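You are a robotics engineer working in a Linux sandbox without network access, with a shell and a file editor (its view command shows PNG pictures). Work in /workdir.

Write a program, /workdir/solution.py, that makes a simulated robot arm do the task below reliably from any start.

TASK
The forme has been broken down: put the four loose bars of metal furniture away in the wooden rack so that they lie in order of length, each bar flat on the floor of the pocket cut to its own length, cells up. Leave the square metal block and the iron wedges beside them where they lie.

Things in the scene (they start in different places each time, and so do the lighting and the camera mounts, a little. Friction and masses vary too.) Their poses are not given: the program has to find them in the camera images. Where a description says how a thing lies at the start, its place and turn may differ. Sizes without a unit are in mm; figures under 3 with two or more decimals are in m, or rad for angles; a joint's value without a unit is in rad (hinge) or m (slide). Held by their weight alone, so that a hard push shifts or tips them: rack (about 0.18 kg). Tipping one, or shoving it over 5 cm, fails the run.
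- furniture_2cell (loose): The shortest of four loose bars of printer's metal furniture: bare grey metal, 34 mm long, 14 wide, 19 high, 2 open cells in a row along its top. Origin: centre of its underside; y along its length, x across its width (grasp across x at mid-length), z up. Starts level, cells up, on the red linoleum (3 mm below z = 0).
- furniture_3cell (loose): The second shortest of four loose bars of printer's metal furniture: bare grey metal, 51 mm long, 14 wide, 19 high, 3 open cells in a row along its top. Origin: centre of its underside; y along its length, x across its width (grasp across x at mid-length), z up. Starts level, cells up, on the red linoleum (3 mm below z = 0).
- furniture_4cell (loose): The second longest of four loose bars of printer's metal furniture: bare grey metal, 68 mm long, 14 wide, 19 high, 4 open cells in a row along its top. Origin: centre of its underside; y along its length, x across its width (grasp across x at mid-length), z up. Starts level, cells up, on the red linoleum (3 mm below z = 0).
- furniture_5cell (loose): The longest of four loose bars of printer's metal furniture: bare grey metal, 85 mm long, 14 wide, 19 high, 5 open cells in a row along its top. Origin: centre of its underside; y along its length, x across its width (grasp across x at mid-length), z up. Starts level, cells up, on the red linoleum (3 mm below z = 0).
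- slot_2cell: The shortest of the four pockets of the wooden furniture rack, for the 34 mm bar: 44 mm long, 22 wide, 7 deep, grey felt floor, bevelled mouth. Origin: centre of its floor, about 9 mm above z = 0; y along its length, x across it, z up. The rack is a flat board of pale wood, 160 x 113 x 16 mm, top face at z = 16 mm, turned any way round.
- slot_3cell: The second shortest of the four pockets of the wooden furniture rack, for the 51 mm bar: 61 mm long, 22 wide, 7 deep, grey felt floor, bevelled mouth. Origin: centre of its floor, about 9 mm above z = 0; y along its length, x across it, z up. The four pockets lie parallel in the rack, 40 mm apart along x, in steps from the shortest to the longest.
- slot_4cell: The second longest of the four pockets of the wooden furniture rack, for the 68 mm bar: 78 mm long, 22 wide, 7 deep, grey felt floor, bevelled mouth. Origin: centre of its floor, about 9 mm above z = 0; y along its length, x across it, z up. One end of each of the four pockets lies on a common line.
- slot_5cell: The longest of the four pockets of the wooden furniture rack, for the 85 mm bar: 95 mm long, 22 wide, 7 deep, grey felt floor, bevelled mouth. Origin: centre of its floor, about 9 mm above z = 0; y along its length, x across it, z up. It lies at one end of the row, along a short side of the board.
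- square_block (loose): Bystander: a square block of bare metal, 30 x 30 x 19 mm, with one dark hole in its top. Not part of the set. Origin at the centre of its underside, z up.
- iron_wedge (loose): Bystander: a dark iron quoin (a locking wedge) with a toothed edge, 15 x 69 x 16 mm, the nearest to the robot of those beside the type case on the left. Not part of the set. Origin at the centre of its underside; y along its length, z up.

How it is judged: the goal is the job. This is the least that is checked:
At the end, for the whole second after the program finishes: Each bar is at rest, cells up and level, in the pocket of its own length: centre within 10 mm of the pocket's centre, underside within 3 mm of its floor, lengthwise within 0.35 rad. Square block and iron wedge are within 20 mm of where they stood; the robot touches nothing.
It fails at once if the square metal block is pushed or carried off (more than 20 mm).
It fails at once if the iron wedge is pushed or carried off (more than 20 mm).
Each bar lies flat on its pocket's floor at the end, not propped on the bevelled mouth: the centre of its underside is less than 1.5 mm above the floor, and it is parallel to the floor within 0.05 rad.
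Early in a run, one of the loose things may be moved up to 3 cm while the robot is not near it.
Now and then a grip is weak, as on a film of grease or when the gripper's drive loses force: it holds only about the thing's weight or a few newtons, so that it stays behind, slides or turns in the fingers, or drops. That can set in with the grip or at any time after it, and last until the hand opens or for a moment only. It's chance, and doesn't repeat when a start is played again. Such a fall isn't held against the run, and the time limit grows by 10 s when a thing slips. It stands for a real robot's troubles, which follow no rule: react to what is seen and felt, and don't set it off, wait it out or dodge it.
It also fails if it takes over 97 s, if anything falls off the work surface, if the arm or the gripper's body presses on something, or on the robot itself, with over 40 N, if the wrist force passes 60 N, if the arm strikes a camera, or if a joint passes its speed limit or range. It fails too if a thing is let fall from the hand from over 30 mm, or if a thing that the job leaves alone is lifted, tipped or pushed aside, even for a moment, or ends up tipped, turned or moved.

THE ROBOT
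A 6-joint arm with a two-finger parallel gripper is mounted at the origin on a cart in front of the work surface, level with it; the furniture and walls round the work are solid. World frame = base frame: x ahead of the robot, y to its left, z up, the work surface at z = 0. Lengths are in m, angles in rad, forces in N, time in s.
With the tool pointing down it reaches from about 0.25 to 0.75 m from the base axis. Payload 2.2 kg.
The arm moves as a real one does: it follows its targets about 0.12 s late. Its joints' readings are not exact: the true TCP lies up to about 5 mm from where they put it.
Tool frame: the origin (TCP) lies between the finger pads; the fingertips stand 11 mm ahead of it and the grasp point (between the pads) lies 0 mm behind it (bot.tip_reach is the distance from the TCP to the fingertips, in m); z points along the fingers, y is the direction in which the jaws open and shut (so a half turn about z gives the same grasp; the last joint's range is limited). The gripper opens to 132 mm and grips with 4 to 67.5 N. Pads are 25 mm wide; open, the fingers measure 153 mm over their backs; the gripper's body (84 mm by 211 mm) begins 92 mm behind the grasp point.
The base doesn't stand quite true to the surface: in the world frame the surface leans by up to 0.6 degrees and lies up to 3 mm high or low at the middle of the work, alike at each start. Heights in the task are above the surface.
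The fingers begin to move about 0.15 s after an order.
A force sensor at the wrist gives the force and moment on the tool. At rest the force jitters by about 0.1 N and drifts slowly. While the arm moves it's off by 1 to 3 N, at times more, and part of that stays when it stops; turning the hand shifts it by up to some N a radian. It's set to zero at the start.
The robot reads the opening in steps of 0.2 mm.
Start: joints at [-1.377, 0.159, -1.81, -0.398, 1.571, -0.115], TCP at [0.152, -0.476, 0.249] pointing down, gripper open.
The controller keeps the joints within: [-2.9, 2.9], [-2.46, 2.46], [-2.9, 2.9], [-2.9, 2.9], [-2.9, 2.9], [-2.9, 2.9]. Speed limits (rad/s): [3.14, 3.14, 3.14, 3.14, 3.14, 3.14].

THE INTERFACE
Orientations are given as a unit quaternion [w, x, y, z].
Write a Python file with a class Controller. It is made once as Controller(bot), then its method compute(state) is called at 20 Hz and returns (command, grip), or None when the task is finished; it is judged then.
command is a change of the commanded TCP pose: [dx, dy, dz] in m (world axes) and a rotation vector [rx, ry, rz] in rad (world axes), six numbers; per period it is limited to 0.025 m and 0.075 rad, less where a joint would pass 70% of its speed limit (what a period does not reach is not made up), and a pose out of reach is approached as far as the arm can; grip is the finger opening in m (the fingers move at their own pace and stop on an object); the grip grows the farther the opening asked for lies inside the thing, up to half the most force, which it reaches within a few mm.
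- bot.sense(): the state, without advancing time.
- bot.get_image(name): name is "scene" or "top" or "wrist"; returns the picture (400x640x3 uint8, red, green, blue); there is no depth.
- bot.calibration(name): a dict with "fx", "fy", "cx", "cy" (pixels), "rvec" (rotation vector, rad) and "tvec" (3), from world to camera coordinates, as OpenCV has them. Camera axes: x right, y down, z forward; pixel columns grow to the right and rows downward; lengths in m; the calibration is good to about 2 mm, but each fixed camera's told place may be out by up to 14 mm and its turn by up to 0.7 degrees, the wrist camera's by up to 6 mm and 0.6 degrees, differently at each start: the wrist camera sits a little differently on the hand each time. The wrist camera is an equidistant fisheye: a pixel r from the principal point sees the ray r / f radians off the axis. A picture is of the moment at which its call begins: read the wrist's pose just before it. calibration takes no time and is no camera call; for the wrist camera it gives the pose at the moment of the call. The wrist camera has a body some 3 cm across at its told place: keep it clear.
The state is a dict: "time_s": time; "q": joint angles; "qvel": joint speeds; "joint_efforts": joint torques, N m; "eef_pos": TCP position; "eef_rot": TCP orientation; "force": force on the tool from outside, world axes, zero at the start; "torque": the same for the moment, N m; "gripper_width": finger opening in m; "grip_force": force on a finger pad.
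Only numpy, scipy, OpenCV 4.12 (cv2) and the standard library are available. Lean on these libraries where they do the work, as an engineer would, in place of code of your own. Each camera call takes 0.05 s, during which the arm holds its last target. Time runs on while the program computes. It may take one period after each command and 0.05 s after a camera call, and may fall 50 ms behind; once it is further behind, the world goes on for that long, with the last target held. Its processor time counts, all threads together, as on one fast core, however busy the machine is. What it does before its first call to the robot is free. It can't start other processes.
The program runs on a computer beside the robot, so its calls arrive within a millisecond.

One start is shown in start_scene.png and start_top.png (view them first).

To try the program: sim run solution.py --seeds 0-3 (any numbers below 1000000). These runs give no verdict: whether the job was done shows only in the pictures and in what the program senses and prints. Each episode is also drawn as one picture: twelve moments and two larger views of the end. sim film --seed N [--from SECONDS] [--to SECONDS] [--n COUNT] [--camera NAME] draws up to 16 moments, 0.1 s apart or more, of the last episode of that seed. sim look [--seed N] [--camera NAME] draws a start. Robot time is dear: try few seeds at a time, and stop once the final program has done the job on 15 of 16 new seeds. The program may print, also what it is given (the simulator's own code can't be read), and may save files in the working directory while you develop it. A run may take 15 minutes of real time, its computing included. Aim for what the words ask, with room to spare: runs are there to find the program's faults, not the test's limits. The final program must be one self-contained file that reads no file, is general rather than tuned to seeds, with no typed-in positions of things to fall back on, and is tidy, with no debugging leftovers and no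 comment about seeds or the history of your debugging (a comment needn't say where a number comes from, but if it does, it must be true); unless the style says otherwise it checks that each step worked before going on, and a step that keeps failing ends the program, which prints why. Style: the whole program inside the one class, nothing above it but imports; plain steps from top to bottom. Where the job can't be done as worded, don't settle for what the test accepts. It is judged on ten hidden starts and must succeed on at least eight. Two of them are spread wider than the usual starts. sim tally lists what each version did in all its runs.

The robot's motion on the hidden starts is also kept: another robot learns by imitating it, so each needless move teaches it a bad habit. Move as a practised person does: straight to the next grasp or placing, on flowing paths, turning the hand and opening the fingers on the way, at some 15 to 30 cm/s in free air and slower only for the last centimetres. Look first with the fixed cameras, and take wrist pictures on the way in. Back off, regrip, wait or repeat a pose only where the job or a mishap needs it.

View /workdir/start_scene.png

View /workdir/start_top.png

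```bash
cd /workdir; ls -la; sim --help; sim run --help; sim look --help; sim film --help; nproc; python3 -c "import cv2,scipy,numpy;print(cv2.__version__,scipy.__version__,numpy.__version__)"
```

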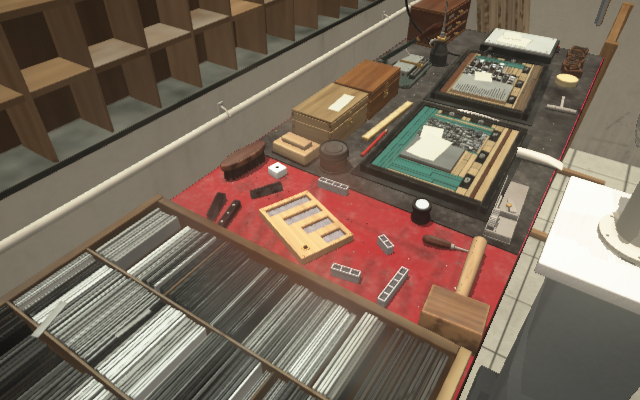

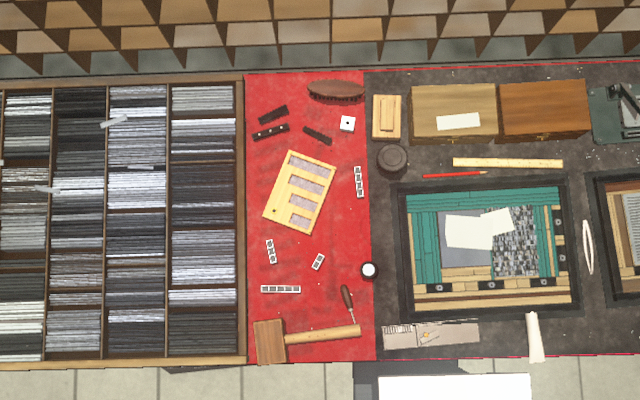

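```text
total 852
drwxr-xr-x  3 agent agent   4096 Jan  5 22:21 .
drwxr-xr-x 23 root  root    4096 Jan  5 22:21 ..
drwxr-xr-x  2 agent agent   4096 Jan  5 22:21 pics
-rw-r--r--  1 agent agent 425138 Jan  1  1970 start_scene.png
-rw-r--r--  1 agent agent 431175 Jan  1  1970 start_top.png
usage: sim [-h] {run,look,film,tally} ...

positional arguments:
  {run,look,film,tally}

options:
  -h, --help            show this help message and exit
usage: sim run [-h] [--seeds SEEDS] [--film] program

positional arguments:
  program

options:
  -h, --help     show this help message and exit
  --seeds SEEDS
  --film
usage: sim look [-h] [--seed SEED] [--camera CAMERA]

options:
  -h, --help       show this help message and exit
  --seed SEED
  --camera CAMERA
usage: sim film [-h] [--seed SEED] [--from START] [--to STOP] [--n N]
                [--camera CAMERA]

options:
  -h, --help       show this help message and exit
  --seed SEED
  --from START
  --to STOP
  --n N
  --camera CAMERA
4
4.12.0 1.16.1 2.3.5
```

```bash
cd /workdir; for s in 0 1 2 3; do sim look --seed $s --camera top; done; sim look --seed 0 --camera wrist; sim look --seed 0; ls -la pics; sim tally
```

```text
picture: /workdir/pics/look_1.png
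picture: /workdir/pics/look_2.png
picture: /workdir/pics/look_3.png
picture: /workdir/pics/look_4.png
picture: /workdir/pics/look_5.png
picture: /workdir/pics/look_6.png
total 2456
drwxr-xr-x 2 agent agent   4096 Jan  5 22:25 .
drwxr-xr-x 3 agent agent   4096 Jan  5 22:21 ..
-rw-r--r-- 1 agent agent 422531 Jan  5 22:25 look_1.png
-rw-r--r-- 1 agent agent 433237 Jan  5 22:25 look_2.png
-rw-r--r-- 1 agent agent 443261 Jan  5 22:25 look_3.png
-rw-r--r-- 1 agent agent 432715 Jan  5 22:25 look_4.png
-rw-r--r-- 1 agent agent 337506 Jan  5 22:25 look_5.png
-rw-r--r-- 1 agent agent 422378 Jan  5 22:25 look_6.png
no runs yet
```

```bash
cd /workdir; python3 -c "
import cv2,numpy as np
I=[cv2.imread(f'pics/look_{i}.png') for i in range(1,7)]
print([i.shape for i in I])
cv2.imwrite('m.png',np.vstack([np.hstack(I[i:i+2]) for i in (0,2,4)]))"
```

View /workdir/m.png

```text
[(400, 640, 3), (400, 640, 3), (400, 640, 3), (400, 640, 3), (400, 640, 3), (400, 640, 3)]
```

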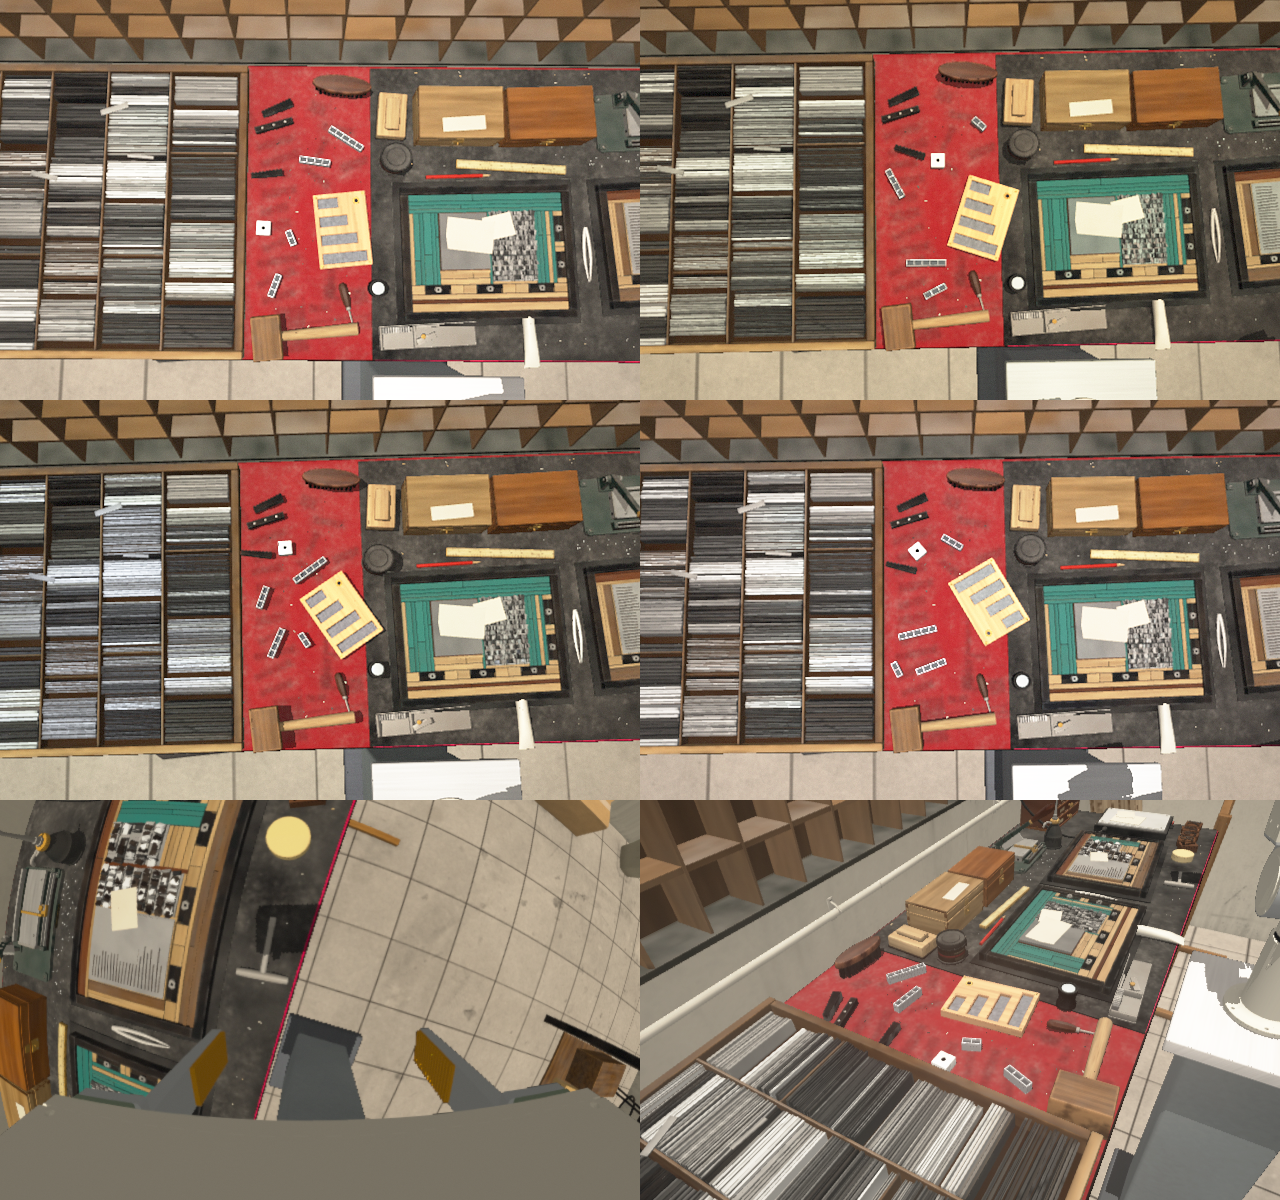

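```bash
cd /workdir; mkdir -p data; cat > probe0.py <<'E'
import numpy as np, cv2, pickle
from scipy.spatial.transform import Rotation as R
class Controller:
    def __init__(s,bot):
        s.bot=bot; s.g=s.run(); s.log=[]; s.tr=[]
    def compute(s,st):
        s.st=st; return next(s.g,None)
    def snap(s,n):
        st=s.bot.sense(); c=s.bot.calibration(n); s.log.append((n,st,c,s.bot.get_image(n)))
    def go(s,p,r,g,T):
        p0,r0=s.p.copy(),s.r; rv=(r*r0.inv()).as_rotvec(); n=int(T*20)
        for i in range(1,n+9):
            u=min(1,i/n); u=u*u*(3-2*u)
            pp=p0+(np.array(p)-p0)*u; rr=R.from_rotvec(rv*u)*r0
            c=np.r_[pp-s.p,(rr*s.r.inv()).as_rotvec()]; s.p,s.r=pp,rr
            s.tr.append((s.st,pp,g))
            yield c,g
    def run(s):
        np.set_printoptions(precision=4,suppress=True)
        print(s.st,s.bot.tip_reach)
        s.p=np.array(s.st['eef_pos']); s.r=R.from_quat(s.st['eef_rot'],scalar_first=True)
        print(s.r.as_matrix())
        for n in('top','scene','wrist'):
            s.snap(n); c=s.log[-1][2]; Rc=R.from_rotvec(np.ravel(c['rvec'])); C=-Rc.inv().apply(np.ravel(c['tvec']))
            print(n,c,C)
        print('cam in tool',s.r.inv().apply(C-s.p),(s.r.inv()*Rc.inv()).as_matrix())
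        x=s.r.as_matrix()[:,0]; yaw=np.arctan2(x[1],x[0])+1.5
        yaw=np.round(yaw/(np.pi/2))*np.pi/2
        D=lambda a:R.from_euler('z',a)*R.from_euler('x',np.pi)
        for p,g,T in(([.42,.15,.2],.06,3),([.42,.2,.12],.04,1),([.5,.2,.08],.014,1)):
            yield from s.go(p,D(yaw),g,T)
            s.snap('wrist'); s.snap('top'); s.snap('scene'); print(s.st['q'],s.st['eef_pos'],s.st['force'])
        pickle.dump((s.log,s.tr),open('data/p0.pkl','wb'))
E
sim run probe0.py --seeds 0
```

```text
seed 0: ran (8.1 s)
  peaks (forces smoothed over 0.04 s; joint_speed as a share of its limit): {'wrist_N': 1.05, 'joint_speed': 0.33}
  printed:
    {'time_s': 0.0, 'q': array([-1.3766,  0.1595, -1.8106, -0.3971,  1.5708, -0.1146]), 'qvel': array([ 0.0009, -0.0008, -0.0019, -0.0008, -0.0013, -0.0001]), 'joint_efforts': array([ -0.0646, -22.714 ,  16.4958,  -3.0019,  -0.0084,   0.0023]), 'eef_pos': array([ 0.1519, -0.4759,  0.2486]), 'eef_rot': array([-0.0007,  0.8074, -0.5899, -0.0008]), 'force': array([0., 0., 0.]), 'torque': array([-0.0001, -0.0009,  0.0005]), 'grip_force': 0.0, 'gripper_width': 0.13239599999999999} 0.011
    [[ 0.3039 -0.9527 -0.0004]
     [-0.9527 -0.3039  0.0021]
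     [-0.0021 -0.0003 -1.    ]]
    top {'fx': 617.2279334269826, 'fy': 617.2279334269826, 'cx': 308.83657901610854, 'cy': 201.9060871749823, 'rvec': array([ 2.1481, -2.1551,  0.1392]), 'tvec': array([0.2999, 0.5229, 1.2864])} [0.3497 0.2946 1.3451]
    scene {'fx': 454.42015173837655, 'fy': 454.42015173837655, 'cx': 324.58870987902606, 'cy': 199.7364994313986, 'rvec': array([ 0.6467, -2.5863,  1.1772]), 'tvec': array([0.5515, 0.0181, 0.8513])} [0.1682 0.8141 0.5816]
    wrist {'fx': 309.70691628693146, 'fy': 309.70691628693146, 'cx': 315.8658829832823, 'cy': 202.5959203925738, 'rvec': array([-0.4715,  3.0449,  0.373 ]), 'tvec': array([0.0008, 0.4538, 0.5638])} [ 0.1755 -0.5492  0.4375]
    cam in tool [ 0.0766 -0.0003 -0.1891] [[-0.0015 -0.9709 -0.2394]
     [ 1.     -0.0016  0.0005]
     [-0.0009 -0.2394  0.9709]]
    [ 0.2138  0.0861 -2.0853 -0.6026  1.5702  0.2137] [0.4199 0.1495 0.2009] [-0.9307 -0.5203  0.0173]
    [ 0.3209  0.3054 -2.1666 -0.9035  1.57    0.3208] [0.4203 0.1997 0.121 ] [-0.982  -0.4081 -0.2069]
    [ 0.2738  0.5407 -1.9562 -0.9289  1.5696  0.2738] [0.5002 0.1996 0.0808] [-0.972  -0.3495 -0.0921]
seed 0 drawn, picture: /workdir/pics/film_1_0.png
1 run
```

```bash
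cd /workdir; python3 -c "
import cv2,numpy as np,pickle
L,tr=pickle.load(open('data/p0.pkl','rb'))
I=[l[3][:,:,::-1] for l in L]
cv2.imwrite('m.png',np.vstack([np.hstack([I[a],I[b]]) for a,b in ((3,6),(9,10),(8,11))]))
np.set_printoptions(precision=4,suppress=True,linewidth=150)
for st,p,g in tr[::2]: print(round(st['time_s'],2),st['eef_pos'],p,st['gripper_width'].__round__(4),g,st['force'])
print(L[3][1]['eef_rot'])
"
```

View /workdir/m.png

```text
0.0 [ 0.1519 -0.4759  0.2486] [ 0.1521 -0.4754  0.2486] 0.1324 0.06 [0. 0. 0.]
0.25 [ 0.1519 -0.4759  0.2486] [ 0.1538 -0.4714  0.2483] 0.1324 0.06 [-0.0938 -0.1653 -0.0004]
0.35 [ 0.1519 -0.4758  0.2501] [ 0.1571 -0.4636  0.2477] 0.1263 0.06 [-0.5014  0.1162  0.5168]
0.45 [ 0.1539 -0.4714  0.251 ] [ 0.162  -0.4523  0.2468] 0.1016 0.06 [ 0.0046 -0.6319  1.0077]
0.55 [ 0.1579 -0.4611  0.2492] [ 0.1681 -0.4379  0.2457] 0.0738 0.06 [-0.4892 -0.0734 -1.3413]
0.65 [ 0.1636 -0.448   0.2477] [ 0.1756 -0.4205  0.2443] 0.0616 0.06 [-0.6891  0.8683  0.0325]
0.75 [ 0.1704 -0.4325  0.2466] [ 0.1842 -0.4005  0.2428] 0.0602 0.06 [-2.1308 -1.511   0.9471]
0.85 [ 0.1783 -0.4143  0.2452] [ 0.1938 -0.3781  0.241 ] 0.06 0.06 [-0.1618 -1.7157  0.2188]
0.95 [ 0.1873 -0.3934  0.2436] [ 0.2042 -0.3536  0.2391] 0.06 0.06 [-1.0784 -1.4604 -0.9463]
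1.05 [ 0.1972 -0.3704  0.2418] [ 0.2155 -0.3274  0.2371] 0.06 0.06 [-0.4765 -0.0257  0.4792]
1.15 [ 0.208  -0.3453  0.2399] [ 0.2274 -0.2996  0.2349] 0.06 0.06 [ 0.3636 -0.0918 -0.0365]
1.25 [ 0.2195 -0.3186  0.2379] [ 0.2399 -0.2705  0.2327] 0.06 0.06 [-0.9301  0.0015 -0.0095]
1.35 [ 0.2317 -0.2906  0.2358] [ 0.2527 -0.2405  0.2303] 0.06 0.06 [-1.2286  1.2541 -2.1571]
1.45 [ 0.2446 -0.2617  0.2339] [ 0.2659 -0.2097  0.2279] 0.06 0.06 [-0.667  -1.78   -0.1108]
1.55 [ 0.258  -0.2319  0.232 ] [ 0.2792 -0.1786  0.2255] 0.06 0.06 [-0.7935  0.908   0.456 ]
1.65 [ 0.2714 -0.2011  0.2297] [ 0.2926 -0.1473  0.2231] 0.06 0.06 [-0.2782  0.8794  1.7686]
1.75 [ 0.2843 -0.1695  0.2268] [ 0.306  -0.1162  0.2207] 0.06 0.06 [-0.6265  1.0425 -0.3086]
1.85 [ 0.2975 -0.1381  0.2242] [ 0.3191 -0.0854  0.2183] 0.06 0.06 [ 0.4164 -0.4416 -0.8216]
1.95 [ 0.3109 -0.1073  0.2235] [ 0.332  -0.0554  0.216 ] 0.06 0.06 [ 1.227  -0.2324 -0.6465]
2.05 [ 0.3237 -0.0766  0.2216] [ 0.3445 -0.0263  0.2137] 0.06 0.06 [1.4579 0.2734 0.8347]
2.15 [ 0.3339 -0.0462  0.2166] [0.3564 0.0015 0.2115] 0.06 0.06 [-1.9141  1.0604 -1.3266]
2.25 [ 0.3457 -0.0177  0.2141] [0.3676 0.0277 0.2095] 0.06 0.06 [ 0.0416 -0.1182  1.1527]
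2.35 [0.3575 0.0094 0.2124] [0.3781 0.0522 0.2076] 0.06 0.06 [-0.5599  0.2042 -0.5179]
2.45 [0.3684 0.0349 0.2105] [0.3877 0.0746 0.2059] 0.06 0.06 [-0.9658  1.0761 -0.5845]
2.55 [0.3785 0.0586 0.2088] [0.3963 0.0946 0.2043] 0.06 0.06 [-1.019  -0.0146 -0.1045]
2.65 [0.3877 0.0801 0.2072] [0.4037 0.112  0.203 ] 0.06 0.06 [-0.2326 -0.0954  0.1715]
2.75 [0.3959 0.0992 0.2058] [0.4099 0.1264 0.2018] 0.06 0.06 [ 0.0066  1.2351 -1.4412]
2.85 [0.4029 0.1155 0.2046] [0.4147 0.1377 0.201 ] 0.06 0.06 [-0.3756 -0.9519  0.6491]
2.95 [0.4088 0.129  0.2036] [0.4181 0.1455 0.2004] 0.06 0.06 [-0.3163  0.1104  0.4116]
3.05 [0.4142 0.1394 0.2026] [0.4198 0.1495 0.2   ] 0.06 0.06 [-0.8256 -0.7073  0.8429]
3.15 [0.4177 0.1462 0.2016] [0.42 0.15 0.2 ] 0.06 0.06 [-0.4208  0.111  -0.5009]
3.25 [0.4191 0.1491 0.2009] [0.42 0.15 0.2 ] 0.06 0.06 [-0.6628 -0.292   0.1242]
3.35 [0.4195 0.1495 0.2008] [0.42 0.15 0.2 ] 0.06 0.06 [-1.0237 -0.625   0.1856]
3.45 [0.4197 0.1495 0.2009] [0.42 0.15 0.2 ] 0.06 0.06 [-1.0471 -0.4186 -0.0038]
3.55 [0.4199 0.1495 0.2009] [0.42   0.1504 0.1994] 0.06 0.04 [-0.9307 -0.5203  0.0173]
3.8 [0.4202 0.1496 0.2008] [0.42   0.153  0.1951] 0.06 0.04 [-1.1481 -0.5286  0.0741]
3.9 [0.4217 0.1511 0.2003] [0.42   0.1578 0.1875] 0.0539 0.04 [-0.9895 -1.198  -0.442 ]
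4.0 [0.4238 0.1551 0.1968] [0.42   0.1641 0.1775] 0.0418 0.04 [-1.3173 -0.0772  0.887 ]
4.1 [0.4226 0.1602 0.187 ] [0.42   0.1713 0.166 ] 0.0402 0.04 [-0.701  -1.1608  0.086 ]
4.2 [0.4224 0.1668 0.1761] [0.42   0.1787 0.154 ] 0.04 0.04 [-0.1615 -1.2933  0.9211]
4.3 [0.4224 0.1741 0.1644] [0.42   0.1859 0.1425] 0.04 0.04 [-0.6341 -0.7841  0.6764]
4.4 [0.4223 0.1815 0.1525] [0.42   0.1922 0.1325] 0.04 0.04 [-1.7527  0.1514  0.0791]
4.5 [0.4221 0.1883 0.1413] [0.42   0.197  0.1249] 0.04 0.04 [-0.7369 -0.1485 -0.7087]
4.6 [0.4219 0.1941 0.1319] [0.42   0.1996 0.1206] 0.04 0.04 [-0.3208  0.3003 -0.3603]
4.7 [0.4213 0.198  0.1249] [0.42 0.2  0.12] 0.04 0.04 [-1.1133 -0.6651 -0.2065]
4.8 [0.4206 0.1996 0.1215] [0.42 0.2  0.12] 0.04 0.04 [-1.0311 -0.3074 -0.7482]
4.9 [0.4206 0.1998 0.1212] [0.42 0.2  0.12] 0.04 0.04 [-0.7504 -0.2996  0.0425]
5.0 [0.4205 0.1998 0.1211] [0.42 0.2  0.12] 0.04 0.04 [-0.8364 -0.3851  0.08  ]
5.1 [0.4203 0.1997 0.121 ] [0.4206 0.2    0.1197] 0.04 0.014 [-0.982  -0.4081 -0.2069]
5.35 [0.4202 0.1996 0.1208] [0.4249 0.2    0.1176] 0.04 0.014 [-0.8    -0.2086  0.3634]
5.45 [0.4201 0.1996 0.1189] [0.4325 0.2    0.1137] 0.0339 0.014 [-1.6621 -0.7272  0.5936]
5.55 [0.4237 0.2007 0.1151] [0.4425 0.2    0.1087] 0.0171 0.014 [-1.9099  0.2819  0.9985]
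5.65 [0.4337 0.2016 0.1118] [0.454 0.2   0.103] 0.0143 0.014 [-1.8312 -0.1128  0.9246]
5.75 [0.4452 0.2014 0.1069] [0.466 0.2   0.097] 0.0141 0.014 [-0.7455 -1.0879  0.6291]
5.85 [0.4568 0.2012 0.1009] [0.4775 0.2    0.0913] 0.0141 0.014 [-0.7587 -0.8264 -0.1825]
5.95 [0.4685 0.2012 0.0948] [0.4875 0.2    0.0862] 0.0141 0.014 [ 0.3618 -0.4099  0.7051]
6.05 [0.4795 0.2012 0.0892] [0.4951 0.2    0.0824] 0.0141 0.014 [-0.7388 -0.282   0.1554]
6.15 [0.4891 0.2009 0.0848] [0.4994 0.2    0.0803] 0.0141 0.014 [-0.9371 -0.1533  0.3032]
6.25 [0.4962 0.2004 0.0819] [0.5  0.2  0.08] 0.0141 0.014 [-1.0632 -0.6203  0.0073]
6.35 [0.4994 0.2    0.0807] [0.5  0.2  0.08] 0.0141 0.014 [-0.7333 -0.319   0.2105]
6.45 [0.5    0.1997 0.0807] [0.5  0.2  0.08] 0.0141 0.014 [-0.9456 -0.2044  0.0966]
6.55 [0.5001 0.1996 0.0808] [0.5  0.2  0.08] 0.0141 0.014 [-1.0385 -0.4316  0.0691]
[0.0001 1.     0.0001 0.001 ]
```

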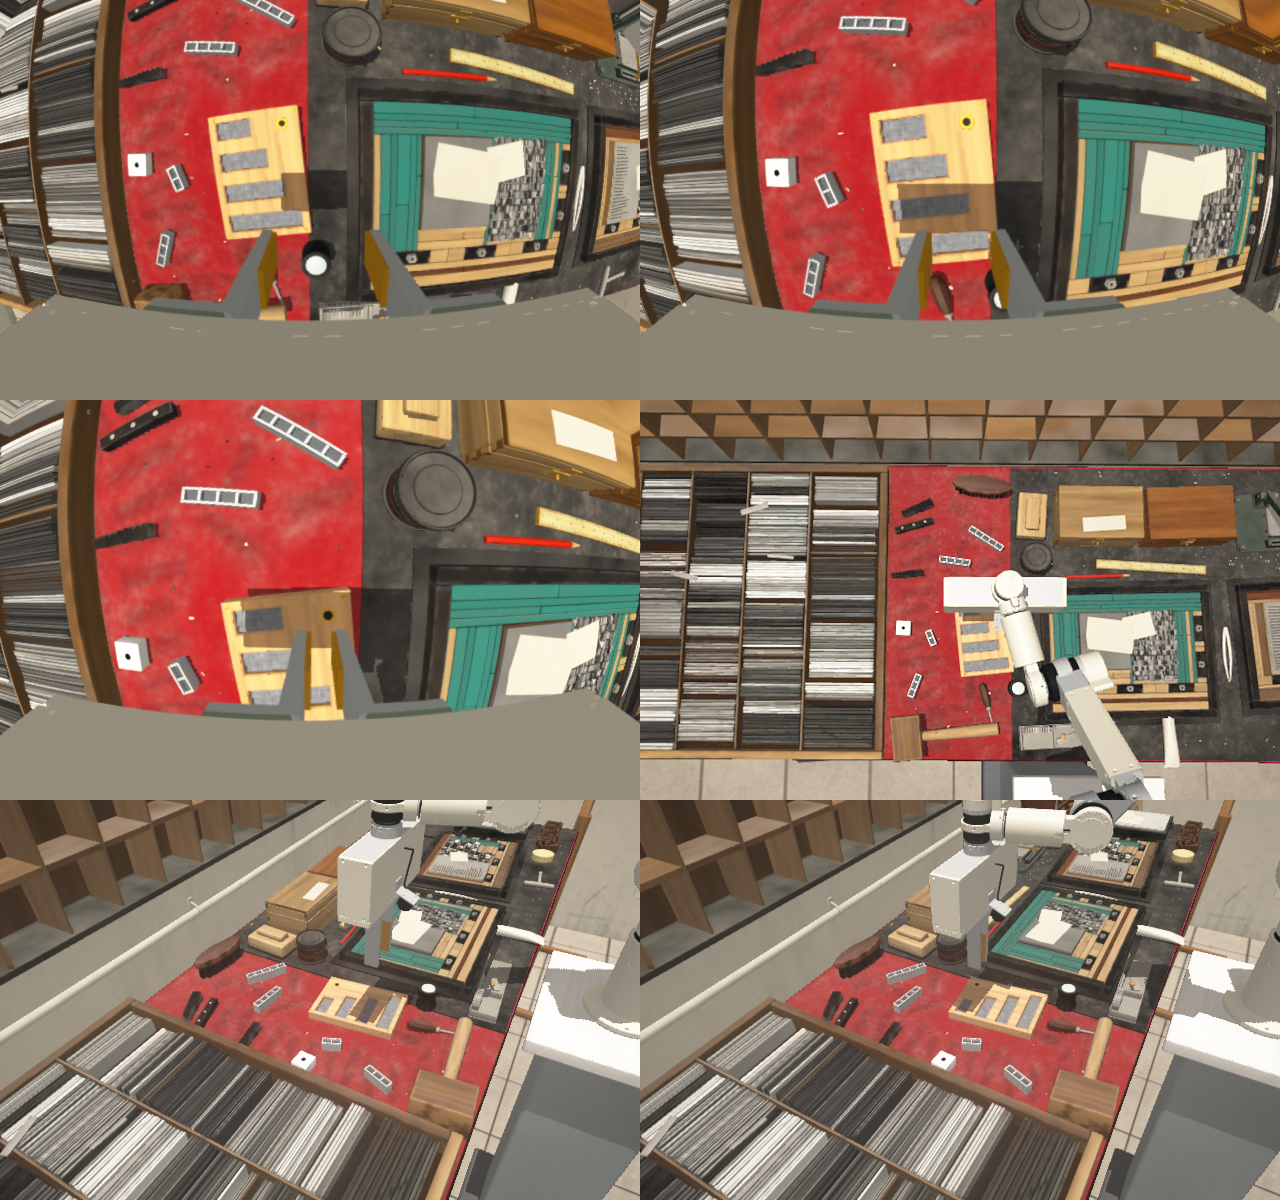

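```bash
cd /workdir; cat > util.py <<'E'
import cv2,numpy as np,pickle
from scipy.spatial.transform import Rotation as R
np.set_printoptions(precision=4,suppress=True,linewidth=170)
def proj(c,P,fish):
    X=P@R.from_rotvec(np.ravel(c['rvec'])).as_matrix().T+np.ravel(c['tvec'])
    r=np.hypot(X[...,0],X[...,1])+1e-9
    k=np.arctan2(r,X[...,2])/r if fish else 1/X[...,2]
    return np.stack([c['fx']*k*X[...,0]+c['cx'],c['fy']*k*X[...,1]+c['cy']],-1)
def rect(l,cx,cy,h,res,z=.016):
    a=np.arange(-h,h,res); X,Y=np.meshgrid(cx-a,cy-a,indexing='ij')
    uv=proj(l[2],np.stack([X,Y,X*0+z],-1),l[0]=='wrist').astype(np.float32)
    return cv2.remap(l[3],uv,None,cv2.INTER_CUBIC)[:,:,::-1]
E
python3 -c "
from util import *
L,tr=pickle.load(open('data/p0.pkl','rb'))
cv2.imwrite('m.png',np.hstack([rect(L[i],.48,.28,.2,.0005) for i in (0,6)]))
z=lambda i,x,y,w,h,s:cv2.resize(L[i][3][y:y+h,x:x+w,::-1],None,fx=s,fy=s,interpolation=cv2.INTER_NEAREST)
cv2.imwrite('m2.png',np.vstack([z(2,160,210,320,120,5),z(6,110,90,320,210,5)]))
cv2.imwrite('m3.png',z(9,80,0,320,320,4))
"
```

View /workdir/m.png

View /workdir/m2.png

View /workdir/m3.png

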